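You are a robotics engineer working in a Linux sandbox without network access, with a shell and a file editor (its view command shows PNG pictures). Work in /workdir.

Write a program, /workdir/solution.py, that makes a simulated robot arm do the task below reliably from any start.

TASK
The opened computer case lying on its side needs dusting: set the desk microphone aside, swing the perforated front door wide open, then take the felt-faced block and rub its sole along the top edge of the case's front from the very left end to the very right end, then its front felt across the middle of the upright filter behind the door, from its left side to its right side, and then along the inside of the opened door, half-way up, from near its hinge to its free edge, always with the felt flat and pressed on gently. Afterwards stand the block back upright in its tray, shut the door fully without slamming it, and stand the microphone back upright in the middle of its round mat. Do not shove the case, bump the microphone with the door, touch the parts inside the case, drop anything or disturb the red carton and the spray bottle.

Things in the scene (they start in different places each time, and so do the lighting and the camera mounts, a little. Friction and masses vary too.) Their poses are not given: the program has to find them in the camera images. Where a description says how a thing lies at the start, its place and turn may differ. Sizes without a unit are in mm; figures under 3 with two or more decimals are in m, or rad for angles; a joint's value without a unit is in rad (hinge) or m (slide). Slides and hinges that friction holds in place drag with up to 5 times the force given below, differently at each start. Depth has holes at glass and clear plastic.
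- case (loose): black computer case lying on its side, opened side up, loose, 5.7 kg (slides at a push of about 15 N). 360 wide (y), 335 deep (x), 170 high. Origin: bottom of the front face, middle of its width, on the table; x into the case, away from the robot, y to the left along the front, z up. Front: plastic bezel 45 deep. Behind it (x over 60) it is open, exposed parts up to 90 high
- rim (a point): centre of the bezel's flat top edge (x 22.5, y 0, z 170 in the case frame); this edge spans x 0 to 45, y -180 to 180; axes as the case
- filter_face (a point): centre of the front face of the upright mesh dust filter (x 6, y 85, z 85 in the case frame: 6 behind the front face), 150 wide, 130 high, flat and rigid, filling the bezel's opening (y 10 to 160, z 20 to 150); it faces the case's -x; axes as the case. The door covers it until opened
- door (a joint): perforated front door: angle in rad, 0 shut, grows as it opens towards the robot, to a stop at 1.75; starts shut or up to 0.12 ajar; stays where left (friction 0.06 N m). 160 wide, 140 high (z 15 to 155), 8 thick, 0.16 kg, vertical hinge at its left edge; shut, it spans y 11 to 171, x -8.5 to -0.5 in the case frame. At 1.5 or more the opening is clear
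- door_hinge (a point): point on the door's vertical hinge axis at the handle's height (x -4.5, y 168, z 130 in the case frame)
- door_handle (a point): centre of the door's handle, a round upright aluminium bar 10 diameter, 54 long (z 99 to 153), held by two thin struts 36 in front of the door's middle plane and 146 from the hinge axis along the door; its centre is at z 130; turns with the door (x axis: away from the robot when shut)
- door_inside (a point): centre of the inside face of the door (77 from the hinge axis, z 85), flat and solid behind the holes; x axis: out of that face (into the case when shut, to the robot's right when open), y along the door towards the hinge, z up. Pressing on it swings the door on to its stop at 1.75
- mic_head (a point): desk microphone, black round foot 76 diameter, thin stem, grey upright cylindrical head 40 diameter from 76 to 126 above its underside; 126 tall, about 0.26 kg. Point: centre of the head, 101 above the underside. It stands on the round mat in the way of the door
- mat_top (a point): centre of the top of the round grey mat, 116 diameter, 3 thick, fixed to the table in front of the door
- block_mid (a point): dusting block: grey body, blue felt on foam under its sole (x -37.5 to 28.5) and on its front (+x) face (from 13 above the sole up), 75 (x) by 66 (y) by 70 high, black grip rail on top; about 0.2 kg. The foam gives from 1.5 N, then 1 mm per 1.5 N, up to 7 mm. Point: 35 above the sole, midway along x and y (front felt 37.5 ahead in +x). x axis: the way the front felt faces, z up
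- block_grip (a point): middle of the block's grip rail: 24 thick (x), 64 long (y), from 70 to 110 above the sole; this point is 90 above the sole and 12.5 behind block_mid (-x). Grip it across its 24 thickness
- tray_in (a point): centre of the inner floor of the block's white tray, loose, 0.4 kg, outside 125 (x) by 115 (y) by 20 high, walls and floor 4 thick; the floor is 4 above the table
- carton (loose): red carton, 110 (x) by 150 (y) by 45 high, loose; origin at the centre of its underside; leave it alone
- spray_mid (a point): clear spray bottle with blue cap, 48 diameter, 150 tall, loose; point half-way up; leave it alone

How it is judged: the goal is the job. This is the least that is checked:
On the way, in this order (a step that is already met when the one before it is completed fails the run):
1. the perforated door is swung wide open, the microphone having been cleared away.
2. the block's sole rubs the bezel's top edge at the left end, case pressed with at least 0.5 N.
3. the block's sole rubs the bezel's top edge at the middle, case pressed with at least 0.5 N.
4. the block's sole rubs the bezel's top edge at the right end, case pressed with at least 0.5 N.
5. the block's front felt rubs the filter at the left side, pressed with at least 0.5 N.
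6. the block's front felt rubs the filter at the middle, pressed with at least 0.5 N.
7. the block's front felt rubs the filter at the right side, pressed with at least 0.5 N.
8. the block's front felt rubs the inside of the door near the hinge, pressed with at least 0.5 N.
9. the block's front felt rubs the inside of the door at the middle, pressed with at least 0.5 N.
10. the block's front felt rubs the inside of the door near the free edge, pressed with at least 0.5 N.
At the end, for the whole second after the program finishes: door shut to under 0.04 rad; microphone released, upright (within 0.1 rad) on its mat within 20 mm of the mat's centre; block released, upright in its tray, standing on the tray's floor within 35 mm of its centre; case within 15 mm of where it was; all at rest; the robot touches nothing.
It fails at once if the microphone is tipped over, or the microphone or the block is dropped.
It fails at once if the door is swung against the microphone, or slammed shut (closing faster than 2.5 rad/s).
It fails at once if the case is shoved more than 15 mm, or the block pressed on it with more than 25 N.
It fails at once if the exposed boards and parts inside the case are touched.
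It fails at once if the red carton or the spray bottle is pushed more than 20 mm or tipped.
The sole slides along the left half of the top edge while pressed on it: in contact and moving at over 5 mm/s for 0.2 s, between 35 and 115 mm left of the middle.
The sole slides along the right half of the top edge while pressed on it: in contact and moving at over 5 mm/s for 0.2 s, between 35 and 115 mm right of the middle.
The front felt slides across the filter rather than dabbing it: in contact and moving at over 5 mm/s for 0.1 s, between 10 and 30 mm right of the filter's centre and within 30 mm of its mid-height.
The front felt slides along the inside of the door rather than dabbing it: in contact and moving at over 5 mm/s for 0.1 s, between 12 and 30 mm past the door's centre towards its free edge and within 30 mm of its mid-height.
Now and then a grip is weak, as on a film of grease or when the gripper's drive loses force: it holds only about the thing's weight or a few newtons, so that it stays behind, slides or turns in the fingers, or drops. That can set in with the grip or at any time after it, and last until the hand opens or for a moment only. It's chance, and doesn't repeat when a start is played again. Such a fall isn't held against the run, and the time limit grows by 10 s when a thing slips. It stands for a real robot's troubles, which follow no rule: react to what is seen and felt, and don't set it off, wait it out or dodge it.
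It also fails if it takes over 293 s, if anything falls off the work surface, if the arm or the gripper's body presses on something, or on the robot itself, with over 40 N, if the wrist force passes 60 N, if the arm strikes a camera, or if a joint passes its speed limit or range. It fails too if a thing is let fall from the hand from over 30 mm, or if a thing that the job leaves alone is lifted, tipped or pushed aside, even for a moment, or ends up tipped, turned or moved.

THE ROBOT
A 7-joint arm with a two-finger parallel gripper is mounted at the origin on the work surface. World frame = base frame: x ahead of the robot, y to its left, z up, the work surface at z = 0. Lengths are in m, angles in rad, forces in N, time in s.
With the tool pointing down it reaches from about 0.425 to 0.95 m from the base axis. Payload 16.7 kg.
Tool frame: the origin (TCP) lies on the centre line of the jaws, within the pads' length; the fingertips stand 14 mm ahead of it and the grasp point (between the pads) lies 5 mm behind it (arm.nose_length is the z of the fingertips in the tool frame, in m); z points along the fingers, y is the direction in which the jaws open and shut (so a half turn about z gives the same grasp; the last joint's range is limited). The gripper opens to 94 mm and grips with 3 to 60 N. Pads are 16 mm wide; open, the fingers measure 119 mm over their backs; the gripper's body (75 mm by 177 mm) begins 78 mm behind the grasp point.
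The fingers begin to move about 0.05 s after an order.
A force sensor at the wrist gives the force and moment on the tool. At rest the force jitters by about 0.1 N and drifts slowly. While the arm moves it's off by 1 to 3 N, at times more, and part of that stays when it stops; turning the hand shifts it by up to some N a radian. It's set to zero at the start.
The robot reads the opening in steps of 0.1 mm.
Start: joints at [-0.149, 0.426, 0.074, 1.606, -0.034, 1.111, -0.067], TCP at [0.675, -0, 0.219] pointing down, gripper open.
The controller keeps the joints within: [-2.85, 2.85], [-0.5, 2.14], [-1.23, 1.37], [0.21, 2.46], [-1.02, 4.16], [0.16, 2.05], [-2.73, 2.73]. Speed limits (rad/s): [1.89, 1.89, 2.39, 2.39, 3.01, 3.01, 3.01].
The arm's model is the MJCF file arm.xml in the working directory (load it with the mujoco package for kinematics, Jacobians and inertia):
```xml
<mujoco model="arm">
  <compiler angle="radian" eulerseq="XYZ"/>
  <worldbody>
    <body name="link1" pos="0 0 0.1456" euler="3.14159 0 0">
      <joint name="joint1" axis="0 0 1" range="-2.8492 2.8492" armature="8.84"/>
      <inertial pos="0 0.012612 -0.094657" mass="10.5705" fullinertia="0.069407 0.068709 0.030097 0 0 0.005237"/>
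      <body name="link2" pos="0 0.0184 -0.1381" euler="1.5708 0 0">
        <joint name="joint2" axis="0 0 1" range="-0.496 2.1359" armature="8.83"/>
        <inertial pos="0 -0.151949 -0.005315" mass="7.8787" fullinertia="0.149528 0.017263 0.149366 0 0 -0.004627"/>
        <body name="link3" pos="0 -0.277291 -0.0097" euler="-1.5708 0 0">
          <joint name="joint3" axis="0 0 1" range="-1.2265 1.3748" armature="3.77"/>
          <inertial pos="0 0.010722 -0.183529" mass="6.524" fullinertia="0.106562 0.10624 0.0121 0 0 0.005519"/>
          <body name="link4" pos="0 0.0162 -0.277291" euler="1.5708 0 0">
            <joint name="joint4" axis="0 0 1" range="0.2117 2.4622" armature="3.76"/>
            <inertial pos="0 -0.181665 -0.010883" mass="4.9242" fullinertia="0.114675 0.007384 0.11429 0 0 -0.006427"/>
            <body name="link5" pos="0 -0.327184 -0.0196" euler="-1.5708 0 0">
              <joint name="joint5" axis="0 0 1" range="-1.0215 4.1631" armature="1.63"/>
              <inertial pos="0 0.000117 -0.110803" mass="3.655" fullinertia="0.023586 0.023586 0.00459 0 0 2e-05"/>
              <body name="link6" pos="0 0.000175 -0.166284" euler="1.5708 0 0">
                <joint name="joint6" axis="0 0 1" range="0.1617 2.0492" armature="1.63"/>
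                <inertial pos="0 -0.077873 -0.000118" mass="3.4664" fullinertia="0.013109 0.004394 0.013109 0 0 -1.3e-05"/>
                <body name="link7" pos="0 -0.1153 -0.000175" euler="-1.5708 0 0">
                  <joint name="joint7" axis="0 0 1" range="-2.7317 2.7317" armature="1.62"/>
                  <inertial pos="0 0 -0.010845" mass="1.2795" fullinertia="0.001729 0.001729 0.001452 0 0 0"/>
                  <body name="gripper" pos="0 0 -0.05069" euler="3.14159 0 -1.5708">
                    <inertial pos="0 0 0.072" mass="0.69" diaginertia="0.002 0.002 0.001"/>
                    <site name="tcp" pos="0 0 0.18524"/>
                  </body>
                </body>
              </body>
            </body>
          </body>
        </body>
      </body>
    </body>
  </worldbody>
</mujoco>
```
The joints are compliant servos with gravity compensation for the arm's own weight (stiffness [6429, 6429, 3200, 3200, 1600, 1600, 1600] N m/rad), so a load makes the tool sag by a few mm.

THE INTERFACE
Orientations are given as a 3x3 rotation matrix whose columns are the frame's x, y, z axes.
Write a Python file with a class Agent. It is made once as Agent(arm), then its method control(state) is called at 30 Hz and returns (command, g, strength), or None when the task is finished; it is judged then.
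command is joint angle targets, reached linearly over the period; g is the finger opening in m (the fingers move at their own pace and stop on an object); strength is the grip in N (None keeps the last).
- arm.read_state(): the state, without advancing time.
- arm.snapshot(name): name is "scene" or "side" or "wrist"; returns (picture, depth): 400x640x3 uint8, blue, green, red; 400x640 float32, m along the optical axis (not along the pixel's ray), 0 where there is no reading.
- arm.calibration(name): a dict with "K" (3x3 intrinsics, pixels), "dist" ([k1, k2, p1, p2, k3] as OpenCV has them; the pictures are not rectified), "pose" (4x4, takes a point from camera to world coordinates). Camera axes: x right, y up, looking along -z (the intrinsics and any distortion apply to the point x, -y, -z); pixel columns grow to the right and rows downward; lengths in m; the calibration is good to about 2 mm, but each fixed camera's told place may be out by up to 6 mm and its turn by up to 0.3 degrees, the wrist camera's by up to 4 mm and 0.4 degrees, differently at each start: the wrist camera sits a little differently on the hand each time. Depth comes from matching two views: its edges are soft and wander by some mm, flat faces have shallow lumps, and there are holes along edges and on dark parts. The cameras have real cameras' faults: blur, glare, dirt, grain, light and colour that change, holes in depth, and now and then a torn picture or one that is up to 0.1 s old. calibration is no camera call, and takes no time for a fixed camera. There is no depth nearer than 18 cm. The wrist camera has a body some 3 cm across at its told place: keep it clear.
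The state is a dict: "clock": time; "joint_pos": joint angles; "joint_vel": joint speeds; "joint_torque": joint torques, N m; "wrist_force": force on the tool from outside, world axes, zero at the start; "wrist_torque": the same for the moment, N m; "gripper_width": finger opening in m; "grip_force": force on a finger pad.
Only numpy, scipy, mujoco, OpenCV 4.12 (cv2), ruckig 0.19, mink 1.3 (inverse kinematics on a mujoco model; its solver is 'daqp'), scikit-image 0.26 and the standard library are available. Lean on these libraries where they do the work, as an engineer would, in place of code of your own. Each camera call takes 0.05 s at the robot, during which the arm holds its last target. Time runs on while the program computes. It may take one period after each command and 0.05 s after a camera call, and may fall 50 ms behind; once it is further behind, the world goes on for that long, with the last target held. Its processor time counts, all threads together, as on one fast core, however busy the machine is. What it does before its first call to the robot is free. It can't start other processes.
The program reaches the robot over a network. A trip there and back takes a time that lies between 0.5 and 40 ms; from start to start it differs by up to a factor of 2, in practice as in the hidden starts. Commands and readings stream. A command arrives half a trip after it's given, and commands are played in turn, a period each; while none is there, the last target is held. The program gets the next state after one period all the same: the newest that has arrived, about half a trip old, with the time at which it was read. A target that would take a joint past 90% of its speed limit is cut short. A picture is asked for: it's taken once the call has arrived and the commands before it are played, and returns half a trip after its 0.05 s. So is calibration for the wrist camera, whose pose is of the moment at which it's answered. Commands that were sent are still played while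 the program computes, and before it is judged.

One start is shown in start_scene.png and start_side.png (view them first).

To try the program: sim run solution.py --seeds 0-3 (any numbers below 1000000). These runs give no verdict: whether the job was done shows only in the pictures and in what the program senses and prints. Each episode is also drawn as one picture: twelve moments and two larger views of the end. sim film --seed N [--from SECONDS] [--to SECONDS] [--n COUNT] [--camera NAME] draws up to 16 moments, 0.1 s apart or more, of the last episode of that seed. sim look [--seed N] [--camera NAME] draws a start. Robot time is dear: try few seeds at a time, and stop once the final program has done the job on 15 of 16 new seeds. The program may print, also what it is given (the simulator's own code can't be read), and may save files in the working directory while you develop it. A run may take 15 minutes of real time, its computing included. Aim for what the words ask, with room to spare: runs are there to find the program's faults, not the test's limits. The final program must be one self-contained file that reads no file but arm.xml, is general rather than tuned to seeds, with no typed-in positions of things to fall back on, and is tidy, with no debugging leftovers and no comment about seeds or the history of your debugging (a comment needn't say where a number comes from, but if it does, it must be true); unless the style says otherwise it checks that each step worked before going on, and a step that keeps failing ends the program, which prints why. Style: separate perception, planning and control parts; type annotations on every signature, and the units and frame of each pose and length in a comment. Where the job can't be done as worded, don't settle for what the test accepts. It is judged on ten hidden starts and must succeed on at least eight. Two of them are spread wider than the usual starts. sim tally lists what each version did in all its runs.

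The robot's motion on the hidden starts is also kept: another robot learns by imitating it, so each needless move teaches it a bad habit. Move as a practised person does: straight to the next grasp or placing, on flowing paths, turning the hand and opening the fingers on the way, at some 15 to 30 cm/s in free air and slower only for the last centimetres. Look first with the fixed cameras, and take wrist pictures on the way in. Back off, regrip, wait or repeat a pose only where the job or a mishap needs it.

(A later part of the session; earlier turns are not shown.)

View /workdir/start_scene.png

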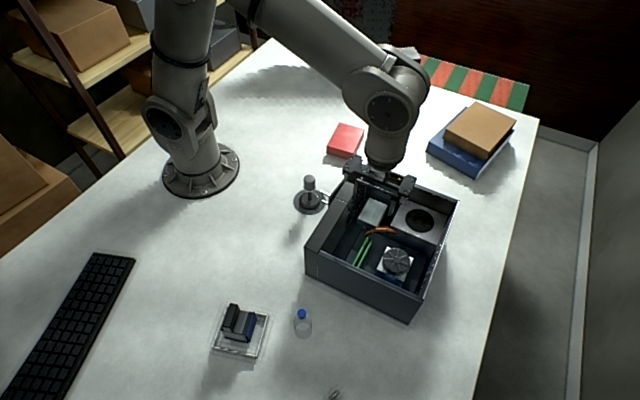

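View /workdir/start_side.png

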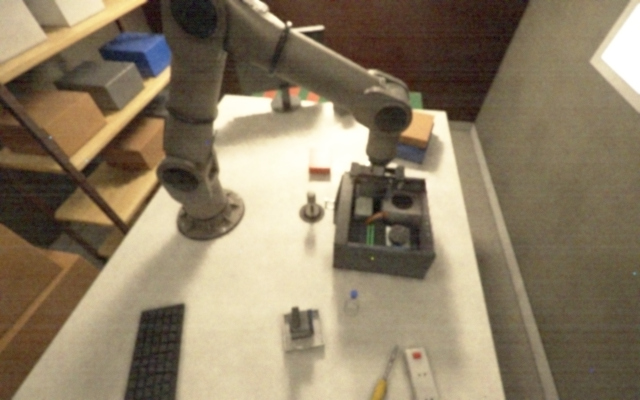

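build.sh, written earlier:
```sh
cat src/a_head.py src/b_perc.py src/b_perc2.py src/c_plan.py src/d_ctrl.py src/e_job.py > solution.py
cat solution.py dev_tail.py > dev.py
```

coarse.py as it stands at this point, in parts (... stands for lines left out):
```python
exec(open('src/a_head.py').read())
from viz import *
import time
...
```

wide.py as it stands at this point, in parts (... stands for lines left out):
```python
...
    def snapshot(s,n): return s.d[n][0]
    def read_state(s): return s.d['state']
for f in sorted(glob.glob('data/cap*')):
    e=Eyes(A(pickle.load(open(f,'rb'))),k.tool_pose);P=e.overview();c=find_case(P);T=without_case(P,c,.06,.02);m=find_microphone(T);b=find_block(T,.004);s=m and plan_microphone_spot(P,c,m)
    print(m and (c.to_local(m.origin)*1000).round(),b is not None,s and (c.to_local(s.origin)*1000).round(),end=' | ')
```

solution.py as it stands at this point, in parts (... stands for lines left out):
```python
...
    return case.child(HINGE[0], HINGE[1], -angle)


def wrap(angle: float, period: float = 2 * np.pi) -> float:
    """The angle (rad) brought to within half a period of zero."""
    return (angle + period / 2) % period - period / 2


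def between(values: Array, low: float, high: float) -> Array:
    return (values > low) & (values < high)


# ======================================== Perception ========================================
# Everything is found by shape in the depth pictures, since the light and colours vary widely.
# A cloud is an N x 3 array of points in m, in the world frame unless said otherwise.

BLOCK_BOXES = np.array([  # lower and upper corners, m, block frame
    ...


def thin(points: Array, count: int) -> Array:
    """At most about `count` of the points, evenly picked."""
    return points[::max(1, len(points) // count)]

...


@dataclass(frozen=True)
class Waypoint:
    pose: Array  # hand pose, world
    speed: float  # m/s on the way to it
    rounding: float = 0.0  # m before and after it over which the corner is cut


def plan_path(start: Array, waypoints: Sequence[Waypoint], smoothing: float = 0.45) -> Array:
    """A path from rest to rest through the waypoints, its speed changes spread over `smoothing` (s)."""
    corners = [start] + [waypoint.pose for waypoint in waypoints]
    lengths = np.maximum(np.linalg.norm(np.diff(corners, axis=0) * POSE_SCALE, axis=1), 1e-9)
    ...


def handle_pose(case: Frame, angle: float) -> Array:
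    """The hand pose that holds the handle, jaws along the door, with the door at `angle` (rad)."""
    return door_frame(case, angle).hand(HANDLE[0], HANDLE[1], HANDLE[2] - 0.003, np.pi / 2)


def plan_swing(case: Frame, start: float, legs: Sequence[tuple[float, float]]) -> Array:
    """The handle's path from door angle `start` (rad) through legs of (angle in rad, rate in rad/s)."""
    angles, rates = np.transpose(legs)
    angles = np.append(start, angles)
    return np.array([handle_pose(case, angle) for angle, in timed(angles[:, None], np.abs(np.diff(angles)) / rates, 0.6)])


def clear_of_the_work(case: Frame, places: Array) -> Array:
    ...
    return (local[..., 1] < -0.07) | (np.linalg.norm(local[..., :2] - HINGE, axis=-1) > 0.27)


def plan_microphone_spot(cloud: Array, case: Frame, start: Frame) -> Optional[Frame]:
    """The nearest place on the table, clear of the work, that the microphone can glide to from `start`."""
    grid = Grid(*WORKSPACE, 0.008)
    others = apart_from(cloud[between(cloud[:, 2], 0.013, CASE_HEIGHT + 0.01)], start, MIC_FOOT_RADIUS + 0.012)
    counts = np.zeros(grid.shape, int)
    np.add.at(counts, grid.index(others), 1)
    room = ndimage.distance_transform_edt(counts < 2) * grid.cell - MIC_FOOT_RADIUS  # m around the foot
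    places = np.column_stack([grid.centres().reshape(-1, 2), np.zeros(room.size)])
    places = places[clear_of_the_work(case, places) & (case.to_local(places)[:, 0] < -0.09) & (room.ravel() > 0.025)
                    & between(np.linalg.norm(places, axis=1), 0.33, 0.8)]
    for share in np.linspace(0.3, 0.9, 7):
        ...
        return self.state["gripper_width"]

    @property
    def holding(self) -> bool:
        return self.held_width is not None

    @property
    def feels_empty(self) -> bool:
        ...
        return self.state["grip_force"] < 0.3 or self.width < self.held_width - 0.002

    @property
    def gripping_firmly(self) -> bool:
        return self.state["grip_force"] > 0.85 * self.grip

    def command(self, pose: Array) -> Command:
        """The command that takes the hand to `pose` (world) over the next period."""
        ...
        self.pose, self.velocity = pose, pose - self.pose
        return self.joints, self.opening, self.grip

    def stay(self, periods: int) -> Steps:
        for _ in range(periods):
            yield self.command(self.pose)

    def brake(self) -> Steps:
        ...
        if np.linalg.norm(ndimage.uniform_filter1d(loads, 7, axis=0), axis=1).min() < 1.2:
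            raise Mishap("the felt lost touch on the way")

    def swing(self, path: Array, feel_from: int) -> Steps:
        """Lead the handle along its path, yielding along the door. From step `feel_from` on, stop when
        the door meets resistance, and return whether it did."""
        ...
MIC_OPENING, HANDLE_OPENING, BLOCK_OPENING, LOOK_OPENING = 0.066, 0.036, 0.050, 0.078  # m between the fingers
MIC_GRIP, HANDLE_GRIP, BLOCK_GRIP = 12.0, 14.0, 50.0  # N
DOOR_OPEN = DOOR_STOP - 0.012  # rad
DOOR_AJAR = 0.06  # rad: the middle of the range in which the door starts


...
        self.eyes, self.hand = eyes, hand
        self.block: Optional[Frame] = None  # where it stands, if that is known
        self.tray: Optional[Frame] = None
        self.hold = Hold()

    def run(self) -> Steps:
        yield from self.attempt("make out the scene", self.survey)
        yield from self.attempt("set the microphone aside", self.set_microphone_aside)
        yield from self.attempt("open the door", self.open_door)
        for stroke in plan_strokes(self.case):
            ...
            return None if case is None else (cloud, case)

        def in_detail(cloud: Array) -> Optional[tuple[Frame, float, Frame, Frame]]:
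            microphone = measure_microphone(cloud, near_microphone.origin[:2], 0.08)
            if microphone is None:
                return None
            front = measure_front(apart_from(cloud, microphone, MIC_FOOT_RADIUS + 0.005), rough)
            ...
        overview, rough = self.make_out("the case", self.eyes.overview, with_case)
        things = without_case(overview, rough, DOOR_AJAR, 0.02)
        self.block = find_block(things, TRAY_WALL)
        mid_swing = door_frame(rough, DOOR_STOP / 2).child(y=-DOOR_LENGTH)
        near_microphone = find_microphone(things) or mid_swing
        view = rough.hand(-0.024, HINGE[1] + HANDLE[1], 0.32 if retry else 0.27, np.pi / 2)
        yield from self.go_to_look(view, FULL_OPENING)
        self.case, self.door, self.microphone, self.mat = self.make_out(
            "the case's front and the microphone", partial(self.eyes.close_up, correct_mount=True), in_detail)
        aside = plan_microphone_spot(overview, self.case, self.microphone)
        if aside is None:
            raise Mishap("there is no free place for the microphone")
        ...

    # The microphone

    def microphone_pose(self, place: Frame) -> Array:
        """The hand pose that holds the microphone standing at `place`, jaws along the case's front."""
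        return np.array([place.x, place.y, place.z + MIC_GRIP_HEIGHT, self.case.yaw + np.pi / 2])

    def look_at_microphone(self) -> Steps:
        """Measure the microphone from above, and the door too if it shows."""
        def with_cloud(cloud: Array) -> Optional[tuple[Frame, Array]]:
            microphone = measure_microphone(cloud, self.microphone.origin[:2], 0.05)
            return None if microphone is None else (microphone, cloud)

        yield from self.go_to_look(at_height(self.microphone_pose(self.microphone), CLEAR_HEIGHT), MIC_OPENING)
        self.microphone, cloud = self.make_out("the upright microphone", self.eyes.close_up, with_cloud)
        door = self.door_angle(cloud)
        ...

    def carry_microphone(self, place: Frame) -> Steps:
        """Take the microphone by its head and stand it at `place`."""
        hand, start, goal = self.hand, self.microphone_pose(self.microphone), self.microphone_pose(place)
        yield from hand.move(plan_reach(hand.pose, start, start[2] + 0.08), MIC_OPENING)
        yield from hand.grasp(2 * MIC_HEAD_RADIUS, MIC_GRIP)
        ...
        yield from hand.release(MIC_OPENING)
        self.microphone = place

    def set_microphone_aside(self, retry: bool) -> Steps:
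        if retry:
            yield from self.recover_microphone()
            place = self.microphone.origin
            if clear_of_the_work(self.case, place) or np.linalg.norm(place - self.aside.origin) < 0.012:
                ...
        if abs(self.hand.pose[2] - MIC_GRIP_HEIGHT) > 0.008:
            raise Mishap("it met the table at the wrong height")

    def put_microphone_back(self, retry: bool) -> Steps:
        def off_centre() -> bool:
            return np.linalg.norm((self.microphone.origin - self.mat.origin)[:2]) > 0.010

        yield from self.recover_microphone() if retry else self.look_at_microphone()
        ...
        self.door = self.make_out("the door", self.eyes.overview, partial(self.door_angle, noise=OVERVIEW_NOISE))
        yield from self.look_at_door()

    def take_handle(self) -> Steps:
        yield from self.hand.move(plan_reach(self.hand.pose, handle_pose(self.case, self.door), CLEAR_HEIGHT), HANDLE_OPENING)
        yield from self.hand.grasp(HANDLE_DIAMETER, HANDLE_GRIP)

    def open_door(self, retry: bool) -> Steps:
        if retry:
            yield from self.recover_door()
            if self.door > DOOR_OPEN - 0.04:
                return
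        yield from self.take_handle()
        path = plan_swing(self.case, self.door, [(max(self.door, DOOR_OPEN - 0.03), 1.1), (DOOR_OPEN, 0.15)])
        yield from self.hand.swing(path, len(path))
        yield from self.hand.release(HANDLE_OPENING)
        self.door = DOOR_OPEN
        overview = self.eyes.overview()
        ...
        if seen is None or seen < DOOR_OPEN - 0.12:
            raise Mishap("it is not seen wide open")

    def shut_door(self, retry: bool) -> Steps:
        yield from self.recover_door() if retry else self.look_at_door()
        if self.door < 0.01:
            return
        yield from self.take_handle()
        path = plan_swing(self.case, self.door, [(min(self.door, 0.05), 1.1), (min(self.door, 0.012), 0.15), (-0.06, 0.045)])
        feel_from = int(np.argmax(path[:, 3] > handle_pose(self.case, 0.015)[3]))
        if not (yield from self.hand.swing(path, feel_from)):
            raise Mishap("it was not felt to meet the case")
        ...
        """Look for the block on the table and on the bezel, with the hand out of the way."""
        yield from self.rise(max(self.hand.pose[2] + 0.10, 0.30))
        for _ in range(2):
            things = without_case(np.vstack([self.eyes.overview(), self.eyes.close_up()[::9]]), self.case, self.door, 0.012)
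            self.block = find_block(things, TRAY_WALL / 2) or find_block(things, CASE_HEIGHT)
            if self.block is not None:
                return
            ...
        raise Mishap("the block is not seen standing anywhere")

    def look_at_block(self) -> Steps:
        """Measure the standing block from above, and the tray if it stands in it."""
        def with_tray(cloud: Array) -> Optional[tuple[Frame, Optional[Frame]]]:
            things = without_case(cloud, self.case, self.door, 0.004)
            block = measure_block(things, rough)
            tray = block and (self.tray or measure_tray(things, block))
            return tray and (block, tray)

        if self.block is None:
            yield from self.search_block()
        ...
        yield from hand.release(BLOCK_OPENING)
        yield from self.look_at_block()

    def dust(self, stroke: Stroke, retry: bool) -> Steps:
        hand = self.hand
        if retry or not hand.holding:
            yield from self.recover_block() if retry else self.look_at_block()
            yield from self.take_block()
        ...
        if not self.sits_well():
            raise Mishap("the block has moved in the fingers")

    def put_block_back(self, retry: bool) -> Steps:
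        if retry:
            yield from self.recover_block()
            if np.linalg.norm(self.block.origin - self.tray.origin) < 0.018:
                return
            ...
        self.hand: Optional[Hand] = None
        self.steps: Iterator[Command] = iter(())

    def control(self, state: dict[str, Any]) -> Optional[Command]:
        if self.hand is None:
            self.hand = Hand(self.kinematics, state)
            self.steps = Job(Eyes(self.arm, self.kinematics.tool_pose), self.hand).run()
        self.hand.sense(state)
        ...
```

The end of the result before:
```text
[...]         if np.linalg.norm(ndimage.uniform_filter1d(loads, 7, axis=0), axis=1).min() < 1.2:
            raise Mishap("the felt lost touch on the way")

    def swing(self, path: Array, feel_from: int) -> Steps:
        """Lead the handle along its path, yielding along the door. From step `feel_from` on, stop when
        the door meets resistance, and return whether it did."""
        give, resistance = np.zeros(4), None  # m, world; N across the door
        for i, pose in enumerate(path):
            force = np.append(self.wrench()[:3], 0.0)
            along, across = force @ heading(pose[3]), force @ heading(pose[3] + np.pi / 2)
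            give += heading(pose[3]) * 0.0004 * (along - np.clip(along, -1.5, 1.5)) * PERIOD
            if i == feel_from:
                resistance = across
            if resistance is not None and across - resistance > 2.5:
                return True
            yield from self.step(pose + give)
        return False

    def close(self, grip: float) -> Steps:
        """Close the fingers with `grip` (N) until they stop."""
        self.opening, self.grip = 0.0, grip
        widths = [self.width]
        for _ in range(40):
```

```bash
cd /workdir; python - <<'E'
def ed(f,*pairs):
    s=open(f).read()
    for a,b in pairs:
        assert s.count(a)==1,(f,a,s.count(a))
        s=s.replace(a,b)
    open(f,'w').write(s)
ed('src/a_head.py',('''def wrap(angle: float, period: float = 2 * np.pi) -> float:
    """The angle (rad) brought to within half a period of zero."""
    return (angle + period / 2) % period - period / 2
''','''def wrap(angle: float) -> float:
    """The angle (rad) brought to within half a turn of zero."""
    return (angle + np.pi) % (2 * np.pi) - np.pi
'''),('''-> Array:
    return (values > low)''','''-> Array:
    """Which of the values lie between the two bounds."""
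    return (values > low)'''))
ed('src/b_perc.py',("At most about `count`","Roughly `count`"),
("# A cloud is an N x 3 array of points in m, in the world frame unless said otherwise.","# A cloud is an N x 3 array of points in m. Clouds and frames are in the world frame unless said otherwise."))
ed('src/c_plan.py',('''    return np.array([handle_pose(case, angle) for angle, in timed(angles[:, None], np.abs(np.diff(angles)) / rates, 0.6)])
''','''    sweep = timed(angles[:, None], np.abs(np.diff(angles)) / rates, 0.6)[:, 0]
    return np.array([handle_pose(case, angle) for angle in sweep])
'''),
('''def plan_microphone_spot(cloud: Array, case: Frame, start: Frame) -> Optional[Frame]:
    """The nearest place on the table, clear of the work, that the microphone can glide to from `start`."""''',
'''def plan_microphone_spot(things: Array, case: Frame, start: Frame) -> Optional[Frame]:
    """The nearest place on the table (world), clear of the work and of the cloud of `things`, that
    the microphone can glide to from `start`."""'''),
("apart_from(cloud[between(cloud[:, 2], 0.013, CASE_HEIGHT + 0.01)], start","apart_from(things[between(things[:, 2], 0.013, CASE_HEIGHT)], start"),
("[:, 0] < -0.09)","[:, 0] < -0.10)"),
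('''class Waypoint:
''','''class Waypoint:
    """A corner or the end of a path."""

'''),
('''def plan_swing(''','''def microphone_pose(case: Frame, place: Frame) -> Array:
    """The hand pose (world) that holds the microphone standing at `place`, jaws along the case's front."""
    return np.array([place.x, place.y, place.z + MIC_GRIP_HEIGHT, case.yaw + np.pi / 2])


def plan_swing('''),
("The hand pose that holds the handle","The hand pose (world) that holds the handle"),
("""A path from rest to rest through the waypoints, its speed changes spread over `smoothing` (s).""","""A path from rest at hand pose `start` (world) through the waypoints to rest, its changes of
    speed spread over `smoothing` (s)."""))
s=open('src/e_job.py').read();i=s.index('    def microphone_pose');j=s.index('    def look_at_microphone');open('src/e_job.py','w').write(s[:i]+s[j:])
ed('src/e_job.py',
("        yield from self.go_to_look(at_height(self.microphone_pose(self.microphone), CLEAR_HEIGHT), MIC_OPENING)","        yield from self.go_to_look(at_height(microphone_pose(self.case, self.microphone), CLEAR_HEIGHT), MIC_OPENING)"),
("hand, start, goal = self.hand, self.microphone_pose(self.microphone), self.microphone_pose(place)","hand, start, goal = self.hand, microphone_pose(self.case, self.microphone), microphone_pose(self.case, place)"),
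('''            microphone = measure_microphone(cloud, near_microphone.origin[:2], 0.08)
''','''            in_the_way = door_frame(rough, DOOR_STOP / 2).child(y=-DOOR_LENGTH)
            microphone = measure_microphone(cloud, in_the_way.origin[:2], 0.12)
'''),
('''        mid_swing = door_frame(rough, DOOR_STOP / 2).child(y=-DOOR_LENGTH)
        near_microphone = find_microphone(things) or mid_swing
''',''),
("plan_microphone_spot(overview,","plan_microphone_spot(things,"),
('''    def take_handle(self) -> Steps:
        yield from self.hand.move(plan_reach(self.hand.pose, handle_pose(self.case, self.door), CLEAR_HEIGHT), HANDLE_OPENING)
''','''    def take_handle(self) -> Steps:
        """Grip the handle's bar from above."""
        way = plan_reach(self.hand.pose, handle_pose(self.case, self.door), CLEAR_HEIGHT)
        yield from self.hand.move(way, HANDLE_OPENING)
'''),
('''        path = plan_swing(self.case, self.door, [(min(self.door, 0.05), 1.1), (min(self.door, 0.012), 0.15), (-0.06, 0.045)])
''','''        legs = [(min(self.door, 0.05), SWING_RATE), (min(self.door, 0.012), EASING_RATE), (-0.06, LATCHING_RATE)]
        path = plan_swing(self.case, self.door, legs)
'''),
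('''        path = plan_swing(self.case, self.door, [(max(self.door, DOOR_OPEN - 0.03), 1.1), (DOOR_OPEN, 0.15)])
        yield from self.hand.swing(path, len(path))
''','''        legs = [(max(self.door, DOOR_OPEN - 0.03), SWING_RATE), (DOOR_OPEN, EASING_RATE)]
        yield from self.hand.swing(plan_swing(self.case, self.door, legs))
'''),
("DOOR_AJAR =","SWING_RATE, EASING_RATE, LATCHING_RATE = 1.1, 0.15, 0.045  # rad/s of the door\nDOOR_AJAR ="),
('''            things = without_case(np.vstack([self.eyes.overview(), self.eyes.close_up()[::9]]), self.case, self.door, 0.012)
''','''            cloud = np.vstack([self.eyes.overview(), self.eyes.close_up()[::9]])
            things = without_case(cloud, self.case, self.door, 0.012)
'''),
("    def run(self) -> Steps:\n",'    def run(self) -> Steps:\n        """The whole job, in order."""\n'),
("    def set_microphone_aside(self, retry: bool) -> Steps:\n",'    def set_microphone_aside(self, retry: bool) -> Steps:\n        """Stand the microphone out of the way; it must be felt to meet the table upright."""\n'),
("    def put_microphone_back(self, retry: bool) -> Steps:\n",'    def put_microphone_back(self, retry: bool) -> Steps:\n        """Stand the microphone in the middle of its mat, and see it there from above."""\n'),
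("    def open_door(self, retry: bool) -> Steps:\n",'    def open_door(self, retry: bool) -> Steps:\n        """Swing the door to just short of its stop, and see it open with the fixed cameras."""\n'),
("    def shut_door(self, retry: bool) -> Steps:\n",'    def shut_door(self, retry: bool) -> Steps:\n        """Swing the door until it is felt to meet the case."""\n'),
("    def dust(self, stroke: Stroke, retry: bool) -> Steps:\n",'    def dust(self, stroke: Stroke, retry: bool) -> Steps:\n        """Make one rub, fetching the block first if it is not in the hand."""\n'),
("    def put_block_back(self, retry: bool) -> Steps:\n",'    def put_block_back(self, retry: bool) -> Steps:\n        """Stand the block in the middle of its tray; it must be seen level at the floor\'s height."""\n'),
("-> Optional[tuple[Frame, Optional[Frame]]]:","-> Optional[tuple[Frame, Frame]]:"),
('''            tray = block and (self.tray or measure_tray(things, block))
            return tray and (block, tray)
''','''            if block is None:
                return None
            tray = self.tray or measure_tray(things, block)
            return None if tray is None else (block, tray)
'''),
("Measure the standing block from above, and the tray if it stands in it.","Measure the standing block from above, and the first time the tray around it."),
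("    def control(self, state: dict[str, Any]) -> Optional[Command]:\n",'    def control(self, state: dict[str, Any]) -> Optional[Command]:\n        """The next command, or None when the job is done or given up."""\n'),
("        self.hold = Hold()\n","        self.hold = Hold()  # of the block, while it is in the hand\n"))
ed('src/d_ctrl.py',("feel_from: int) -> Steps","feel_from: Optional[int] = None) -> Steps"),
("    def stay(self, periods: int) -> Steps:\n",'    def stay(self, periods: int) -> Steps:\n        """Hold the present target."""\n'),
("    def holding(self) -> bool:\n",'    def holding(self) -> bool:\n        """Whether something was gripped and has not been let go or lost."""\n'),
("    def gripping_firmly(self) -> bool:\n",'    def gripping_firmly(self) -> bool:\n        """Whether the pads press about as hard as ordered."""\n'))
E
sh build.sh; awk 'length>120' solution.py; sed -i 's/plan_microphone_spot(P,c,m)/plan_microphone_spot(T,c,m)/' wide.py; OMP_NUM_THREADS=1 python wide.py | tail -1; echo; sed -n '/= The job =/,$p' solution.py; sim run dev.py --seeds 12-15 | grep -v drawn
```

```text
[-118.   50.    0.] True [-191.  -29.    0.] | [-116.   65.    0.] True [-192.  -27.    0.] | [-116.   70.    0.] True [-132.  -77.    0.] | [-112.   48.    0.] True [-160.  -56.    0.] | [-123.   62.    0.] True [-200.  -23.    0.] | [-115.   75.    0.] True [-218.    1.    0.] | [-101.   50.    0.] True [-142.  -68.    0.] | [-114.   55.    0.] True [-192.  -30.    0.] | [-120.   65.    0.] True [-188.  -36.    0.] | [-123.   66.    0.] True [-183.  -36.    0.] | [-97.  51.   0.] True [-174.  -43.    0.] | [-120.   68.    0.] True [-124.  -76.    0.] | [-108.   71.    0.] True [-273.  207.    0.] | [-104.   76.    0.] True [-183.  -38.    0.] | [-117.   73.    0.] True [-127.  -73.    0.] | [-117.   81.    0.] True [-116.  -71.    0.] | [-123.   85.    0.] True [-168.  -48.    0.] | [-110.   58.    0.] True [-145.  -64.    0.] | [-115.   64.    0.] True [-166.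  -51.    0.] | [-119.   77.    0.] True [-191.  -29.    0.] | [-120.   71.    0.] True [-201.  -24.    0.] | [-123.   48.    0.] True [-145.  -64.    0.] | [-99.  60.   0.] True [-132. -108.    0.] | [-97.  56.   0.] True [-183.  -36.    0.] | 
# ========================================== The job ==========================================

TRIES = 6
MIC_OPENING, HANDLE_OPENING, BLOCK_OPENING, LOOK_OPENING = 0.066, 0.036, 0.050, 0.078  # m between the fingers
MIC_GRIP, HANDLE_GRIP, BLOCK_GRIP = 12.0, 14.0, 50.0  # N
DOOR_OPEN = DOOR_STOP - 0.012  # rad
SWING_RATE, EASING_RATE, LATCHING_RATE = 1.1, 0.15, 0.045  # rad/s of the door
DOOR_AJAR = 0.06  # rad: the middle of the range in which the door starts


class Job:
    """The steps of the task, and what is known of the scene. All frames are in the world frame.
    Each step takes `retry`, which is true when its last try ended in a mishap."""

    case: Frame
    door: float  # rad
    microphone: Frame
    mat: Frame
    aside: Frame  # where the microphone waits

    def __init__(self, eyes: Eyes, hand: Hand) -> None:
        self.eyes, self.hand = eyes, hand
        self.block: Optional[Frame] = None  # where it stands, if that is known
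        self.tray: Optional[Frame] = None
        self.hold = Hold()  # of the block, while it is in the hand

    def run(self) -> Steps:
        """The whole job, in order."""
        yield from self.attempt("make out the scene", self.survey)
        yield from self.attempt("set the microphone aside", self.set_microphone_aside)
        yield from self.attempt("open the door", self.open_door)
        for stroke in plan_strokes(self.case):
            yield from self.attempt(f"dust the {stroke.name}", partial(self.dust, stroke))
        yield from self.attempt("put the block back", self.put_block_back)
        yield from self.attempt("shut the door", self.shut_door)
        yield from self.attempt("put the microphone back", self.put_microphone_back)
        if self.door > 0.025:
            yield from self.attempt("shut the door again", self.shut_door)
            yield from self.rise(CLEAR_HEIGHT)
        print("Done.")

    def attempt(self, what: str, step: Callable[[bool], Steps]) -> Steps:
        """Carry out a step, trying again after a mishap."""
        for count in range(TRIES):
            try:
                return (yield from step(count > 0))
            except Mishap as mishap:
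                print(f"At {self.hand.state['clock']:.1f} s, trying to {what}: {mishap}.")
        raise StepFailed(f"could not {what} in {TRIES} tries")

    # Looking

    @staticmethod
    def make_out(what: str, source: Callable[[], Array], measure: Callable[[Array], Any]) -> Any:
        """The measure's result on a new cloud; a few pictures are tried, since some are faulty."""
        for _ in range(3):
            result = measure(source())
            if result is not None:
                return result
        raise Mishap(f"{what} could not be made out")

    def go_to_look(self, pose: Array, opening: float = LOOK_OPENING) -> Steps:
        """Bring the empty hand to rest at `pose` (world), with the fingers out of the picture."""
        yield from self.hand.move(plan_hop(self.hand.pose, pose, max(pose[2], CLEAR_HEIGHT), FREE_SPEED), opening)
        yield from self.hand.stay(2)

    def rise(self, height: float) -> Steps:
        """Lift the empty hand straight up to `height` (m, world)."""
        yield from self.hand.move([Waypoint(at_height(self.hand.pose, max(height, self.hand.pose[2])), FREE_SPEED)])

    def survey(self, retry: bool) -> Steps:
        """Find everything roughly with the fixed cameras, then the case's front and the microphone closely."""
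        def with_case(cloud: Array) -> Optional[tuple[Array, Frame]]:
            case = find_case(cloud)
            return None if case is None else (cloud, case)

        def in_detail(cloud: Array) -> Optional[tuple[Frame, float, Frame, Frame]]:
            in_the_way = door_frame(rough, DOOR_STOP / 2).child(y=-DOOR_LENGTH)
            microphone = measure_microphone(cloud, in_the_way.origin[:2], 0.12)
            if microphone is None:
                return None
            front = measure_front(apart_from(cloud, microphone, MIC_FOOT_RADIUS + 0.005), rough)
            mat = measure_mat(cloud, microphone)
            return None if front is None or mat is None else (*front, microphone, mat)

        overview, rough = self.make_out("the case", self.eyes.overview, with_case)
        things = without_case(overview, rough, DOOR_AJAR, 0.02)
        self.block = find_block(things, TRAY_WALL)
        view = rough.hand(-0.024, HINGE[1] + HANDLE[1], 0.32 if retry else 0.27, np.pi / 2)
        yield from self.go_to_look(view, FULL_OPENING)
        self.case, self.door, self.microphone, self.mat = self.make_out(
            "the case's front and the microphone", partial(self.eyes.close_up, correct_mount=True), in_detail)
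        aside = plan_microphone_spot(things, self.case, self.microphone)
        if aside is None:
            raise Mishap("there is no free place for the microphone")
        self.aside = aside

    # The microphone

    def look_at_microphone(self) -> Steps:
        """Measure the microphone from above, and the door too if it shows."""
        def with_cloud(cloud: Array) -> Optional[tuple[Frame, Array]]:
            microphone = measure_microphone(cloud, self.microphone.origin[:2], 0.05)
            return None if microphone is None else (microphone, cloud)

        yield from self.go_to_look(at_height(microphone_pose(self.case, self.microphone), CLEAR_HEIGHT), MIC_OPENING)
        self.microphone, cloud = self.make_out("the upright microphone", self.eyes.close_up, with_cloud)
        door = self.door_angle(cloud)
        self.door = self.door if door is None else door

    def recover_microphone(self) -> Steps:
        """After a mishap: stand the microphone down if it is still held, and find it again."""
        hand = self.hand
        if hand.holding:
            contact = at_height(hand.pose, MIC_GRIP_HEIGHT + MAT_THICKNESS)
            yield from hand.land([], contact, DOWN, 2.5, RIGID_CREEP)
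        yield from hand.release(MIC_OPENING)
        yield from self.rise(CLEAR_HEIGHT)
        things = without_case(self.eyes.overview(), self.case, self.door, 0.015)
        self.microphone = find_microphone(things) or Frame(*hand.pose[:2])
        yield from self.look_at_microphone()

    def carry_microphone(self, place: Frame) -> Steps:
        """Take the microphone by its head and stand it at `place`."""
        hand, start, goal = self.hand, microphone_pose(self.case, self.microphone), microphone_pose(self.case, place)
        yield from hand.move(plan_reach(hand.pose, start, start[2] + 0.08), MIC_OPENING)
        yield from hand.grasp(2 * MIC_HEAD_RADIUS, MIC_GRIP)
        yield from hand.land(plan_microphone_carry(start, goal), goal, DOWN, 2.5, RIGID_CREEP)
        yield from hand.release(MIC_OPENING)
        self.microphone = place

    def set_microphone_aside(self, retry: bool) -> Steps:
        """Stand the microphone out of the way; it must be felt to meet the table upright."""
        if retry:
            yield from self.recover_microphone()
            place = self.microphone.origin
            if clear_of_the_work(self.case, place) or np.linalg.norm(place - self.aside.origin) < 0.012:
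                return
        yield from self.carry_microphone(self.aside)
        if abs(self.hand.pose[2] - MIC_GRIP_HEIGHT) > 0.008:
            raise Mishap("it met the table at the wrong height")

    def put_microphone_back(self, retry: bool) -> Steps:
        """Stand the microphone in the middle of its mat, and see it there from above."""
        def off_centre() -> bool:
            return np.linalg.norm((self.microphone.origin - self.mat.origin)[:2]) > 0.010

        yield from self.recover_microphone() if retry else self.look_at_microphone()
        if off_centre():
            yield from self.carry_microphone(self.mat)
            yield from self.look_at_microphone()
        if off_centre():
            raise Mishap("it does not stand in the middle of the mat")

    # The door

    def door_angle(self, cloud: Array, noise: float = WRIST_NOISE) -> Optional[float]:
        """The door's angle (rad) in a cloud whose points stray by about `noise` (m)."""
        return measure_door(apart_from(cloud, self.microphone, MIC_FOOT_RADIUS + 0.005), self.case, noise)

    def look_at_door(self) -> Steps:
        """Measure the door's angle from above its handle."""
        yield from self.go_to_look(at_height(handle_pose(self.case, self.door), CLEAR_HEIGHT + 0.01))
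        self.door = self.make_out("the door", self.eyes.close_up, self.door_angle)

    def recover_door(self) -> Steps:
        """After a mishap: let go of the handle and find it again."""
        yield from self.hand.release(HANDLE_OPENING)
        yield from self.go_to_look(at_height(self.hand.pose, CLEAR_HEIGHT + 0.01))
        angle = self.door_angle(self.eyes.close_up())
        if angle is not None:
            self.door = angle
            return
        self.door = self.make_out("the door", self.eyes.overview, partial(self.door_angle, noise=OVERVIEW_NOISE))
        yield from self.look_at_door()

    def take_handle(self) -> Steps:
        """Grip the handle's bar from above."""
        way = plan_reach(self.hand.pose, handle_pose(self.case, self.door), CLEAR_HEIGHT)
        yield from self.hand.move(way, HANDLE_OPENING)
        yield from self.hand.grasp(HANDLE_DIAMETER, HANDLE_GRIP)

    def open_door(self, retry: bool) -> Steps:
        """Swing the door to just short of its stop, and see it open with the fixed cameras."""
        if retry:
            yield from self.recover_door()
            if self.door > DOOR_OPEN - 0.04:
                return
        yield from self.take_handle()
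        legs = [(max(self.door, DOOR_OPEN - 0.03), SWING_RATE), (DOOR_OPEN, EASING_RATE)]
        yield from self.hand.swing(plan_swing(self.case, self.door, legs))
        yield from self.hand.release(HANDLE_OPENING)
        self.door = DOOR_OPEN
        overview = self.eyes.overview()
        self.block = self.block or find_block(without_case(overview, self.case, self.door, 0.02), TRAY_WALL)
        seen = self.door_angle(overview, OVERVIEW_NOISE)
        if seen is None or seen < DOOR_OPEN - 0.12:
            raise Mishap("it is not seen wide open")

    def shut_door(self, retry: bool) -> Steps:
        """Swing the door until it is felt to meet the case."""
        yield from self.recover_door() if retry else self.look_at_door()
        if self.door < 0.01:
            return
        yield from self.take_handle()
        legs = [(min(self.door, 0.05), SWING_RATE), (min(self.door, 0.012), EASING_RATE), (-0.06, LATCHING_RATE)]
        path = plan_swing(self.case, self.door, legs)
        feel_from = int(np.argmax(path[:, 3] > handle_pose(self.case, 0.015)[3]))
        if not (yield from self.hand.swing(path, feel_from)):
            raise Mishap("it was not felt to meet the case")
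        yield from self.hand.release(HANDLE_OPENING)
        self.door = 0.0

    # The block

    def search_block(self) -> Steps:
        """Look for the block on the table and on the bezel, with the hand out of the way."""
        yield from self.rise(max(self.hand.pose[2] + 0.10, 0.30))
        for _ in range(2):
            cloud = np.vstack([self.eyes.overview(), self.eyes.close_up()[::9]])
            things = without_case(cloud, self.case, self.door, 0.012)
            self.block = find_block(things, TRAY_WALL / 2) or find_block(things, CASE_HEIGHT)
            if self.block is not None:
                return
            yield from self.go_to_look(self.case.hand(-0.1, 0.0, 0.40, np.pi / 2))
        raise Mishap("the block is not seen standing anywhere")

    def look_at_block(self) -> Steps:
        """Measure the standing block from above, and the first time the tray around it."""
        def with_tray(cloud: Array) -> Optional[tuple[Frame, Frame]]:
            things = without_case(cloud, self.case, self.door, 0.004)
            block = measure_block(things, rough)
            if block is None:
                return None
            tray = self.tray or measure_tray(things, block)
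            return None if tray is None else (block, tray)

        if self.block is None:
            yield from self.search_block()
        rough, self.block = self.block, None
        height = max(CLEAR_HEIGHT, rough.z + 0.2)
        yield from self.go_to_look(Frame(rough.x, rough.y, wrap(rough.yaw)).hand(RAIL_X, 0.0, height))
        block, self.tray = self.make_out("the block and its tray", self.eyes.close_up, with_tray)
        self.block = Frame(block.x, block.y, wrap(block.yaw), block.z)

    def take_block(self) -> Steps:
        """Grip the measured block by its rail, high enough for the gripper's body to clear the case."""
        hand, block, self.block = self.hand, self.block, None
        near_case = case_wall_distance(self.case.to_local([block.origin]))[0] < 0.11
        self.hold = Hold(height=max(BLOCK_GRIP_HEIGHT, 0.096 - block.z) if near_case else BLOCK_GRIP_HEIGHT)
        goal = block_pose(block, self.hold)
        yield from hand.move(plan_reach(hand.pose, goal, goal[2] + 0.09), BLOCK_OPENING)
        yield from hand.grasp(RAIL_THICKNESS, BLOCK_GRIP, needs_firm_grip=True)

    def sits_well(self) -> bool:
        """Whether the block is seen straight in the fingers; a small slide is allowed for from now on."""
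        hand = self.hand.kinematics.hand_pose(self.hand.state["joint_pos"])
        hold = self.make_out("the held block", self.eyes.close_up, partial(measure_hold, hand=hand))
        if max(abs(hold.shift - self.hold.shift), abs(hold.height - self.hold.height)) > 0.0025:
            self.hold = hold
        return abs(hold.roll) < 0.08 and abs(hold.shift) < 0.012 and hold.height < BLOCK_GRIP_HEIGHT + 0.015

    def stand_block(self, place: Frame) -> Steps:
        """Carry the held block to `place` and bring it down until it stands there."""
        contact = block_pose(place, self.hold)
        way = plan_block_carry(self.case, self.hand.pose, raised(contact, SLOW_ZONE))
        yield from self.hand.land(way, contact, DOWN, 2.5, SOFT_CREEP)

    def recover_block(self) -> Steps:
        """After a mishap: stand the block at the nearest safe place if it is still held, and find it again."""
        hand = self.hand
        hand.needs_firm_grip = False
        if hand.holding:
            rim = on_rim(self.case, np.clip(self.case.to_local(hand.pose[:3])[1], -0.12, 0.12))
            mat = Frame(self.mat.x, self.mat.y, hand.pose[3], self.mat.z)
            below_rim = in_front_of_filter(self.case, hand.pose) and hand.pose[2] < CASE_HEIGHT + self.hold.height
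            place = mat if below_rim else min(
                rim, mat, self.tray, key=lambda frame: np.linalg.norm((block_pose(frame, self.hold) - hand.pose)[:3]))
            yield from self.stand_block(place)
            self.block = place
        yield from hand.release(BLOCK_OPENING)
        yield from self.look_at_block()

    def dust(self, stroke: Stroke, retry: bool) -> Steps:
        """Make one rub, fetching the block first if it is not in the hand."""
        hand = self.hand
        if retry or not hand.holding:
            yield from self.recover_block() if retry else self.look_at_block()
            yield from self.take_block()
        way = plan_block_carry(self.case, hand.pose, block_pose(stroke.ready, self.hold))
        yield from hand.land(way, block_pose(stroke.start, self.hold), stroke.into, stroke.force - 1.0, SOFT_CREEP)
        yield from hand.rub(stroke)
        if not self.sits_well():
            raise Mishap("the block has moved in the fingers")

    def put_block_back(self, retry: bool) -> Steps:
        """Stand the block in the middle of its tray; it must be seen level at the floor's height."""
        if retry:
            yield from self.recover_block()
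            if np.linalg.norm(self.block.origin - self.tray.origin) < 0.018:
                return
            yield from self.take_block()
        yield from self.stand_block(self.tray)
        stands = self.sits_well() and abs(self.hand.pose[2] - self.hold.height - self.tray.z) < 0.006
        yield from self.hand.release(BLOCK_OPENING)
        self.block = self.tray
        if not stands:
            raise Mishap("it did not come down flat on the tray's floor")


class Agent:
    """Runs the job, one command per call."""

    def __init__(self, arm: Any) -> None:
        self.arm, self.kinematics = arm, Kinematics()
        self.hand: Optional[Hand] = None
        self.steps: Iterator[Command] = iter(())

    def control(self, state: dict[str, Any]) -> Optional[Command]:
        """The next command, or None when the job is done or given up."""
        if self.hand is None:
            self.hand = Hand(self.kinematics, state)
            self.steps = Job(Eyes(self.arm, self.kinematics.tool_pose), self.hand).run()
        self.hand.sense(state)
        try:
            return next(self.steps, None)
        except StepFailed as failure:
            print(f"Stopped: {failure}.")
            return None
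seed 12: ran (48.33 s, 0.45 s of it while the program computed)
  peaks (forces smoothed over 0.04 s; joint_speed as a share of its limit): {'wrist_N': 20.27, 'joint_speed': 0.49}
  printed:
    Done.
    data/run_1799216098.872.pkl end 46.8667
    find_block=[424, 520, 4, 344]; microphone=[398, 186, 3, 0]; door=0.045; front=[509, 101, 0, -69] 0.045; mat=[393, 183, 3, 0]; plan_microphone_spot=[248, 318, 0, 0]; door=1.710; block=[430, 520, 4, 204]; tray=[424, 508, 4, 322]; hold=0.6,87.0,-0.020; hold=0.5,87.2,-0.018; hold=0.3,87.2,-0.010; hold=-0.0,87.4,-0.018; door=1.744; microphone=[245, 318, 0, 0]; door=None; microphone=[392, 182, 3, 0]; door=0.000
    close:11N rub[3.5..4.9] rub[3.4..3.8] rub[2.9..3.7] close:14N release:29N
seed 13: ran (51.64 s, 0.43 s of it while the program computed)
  peaks (forces smoothed over 0.04 s; joint_speed as a share of its limit): {'wrist_N': 11.27, 'joint_speed': 0.51}
  printed:
    At 4.9 s, trying to set the microphone aside: it slipped out of the fingers.
    Done.
    data/run_1799216106.052.pkl end 50.1667
    find_block=[521, 381, 4, 108]; microphone=[474, 4, 2, 0]; door=0.011; front=[575, -77, 0, -51] 0.011; mat=[469, 1, 3, 0]; plan_microphone_spot=[392, -106, 0, 0]; find_microphone=[473, -7, 0, 0]; microphone=[470, 2, 2, 0]; door=0.017; door=1.691; block=[520, 379, 4, 73]; tray=[514, 369, 4, 28]; hold=0.6,87.4,-0.016; hold=0.6,87.5,-0.015; hold=0.3,87.3,-0.018; hold=0.3,87.7,-0.018; door=1.750; microphone=[392, -106, -1, 0]; door=0.002; microphone=[468, 0, 2, 0]; door=0.005
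    release:16N rub[3.4..5.2] rub[3.5..3.9] rub[2.6..3.5] release:17N
seed 14: ran (52.12 s, 0.46 s of it while the program computed)
  peaks (forces smoothed over 0.04 s; joint_speed as a share of its limit): {'wrist_N': 12.28, 'joint_speed': 0.5}
  printed:
    Done.
    data/run_1799216098.646.pkl end 50.6417
    find_block=[436, -333, 4, 155]; microphone=[416, 120, 2, 0]; door=0.076; front=[537, 52, 0, 70] 0.076; mat=[417, 121, 3, 0]; plan_microphone_spot=[400, -26, 0, 0]; door=1.734; block=[438, -333, 3, 150]; tray=[430, -336, 4, 114]; hold=-0.6,87.8,-0.015; hold=-0.8,87.8,-0.017; hold=-0.8,87.8,-0.016; hold=-0.8,88.0,-0.016; door=1.744; microphone=[398, -26, -1, 0]; door=0.002; microphone=[416, 119, 2, 0]; door=0.005
    release:13N close:14N rub[3.2..5.1] rub[3.5..3.8] rub[2.8..3.7] close:16N release:17N
seed 15: ran (52.39 s, 0.43 s of it while the program computed)
  peaks (forces smoothed over 0.04 s; joint_speed as a share of its limit): {'wrist_N': 10.8, 'joint_speed': 0.49}
  printed:
    Done.
    data/run_1799216098.819.pkl end 50.925
    find_block=[429, -435, 4, -123]; microphone=[434, 77, 3, 0]; door=0.070; front=[549, -13, 0, -94] 0.070; mat=[433, 74, 3, 0]; plan_microphone_spot=[400, -66, 0, 0]; door=1.734; block=[430, -435, 4, -98]; tray=[421, -434, 4, -154]; hold=-0.7,87.3,-0.015; hold=-0.7,87.3,-0.018; hold=-0.9,87.3,-0.016; hold=-0.9,87.6,-0.016; door=1.744; microphone=[397, -65, 0, 0]; door=0.002; microphone=[433, 74, 3, 0]; door=0.002
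    release:14N rub[3.5..5.3] rub[3.3..3.8] rub[2.8..3.7] close:10N release:15N
4 run
```

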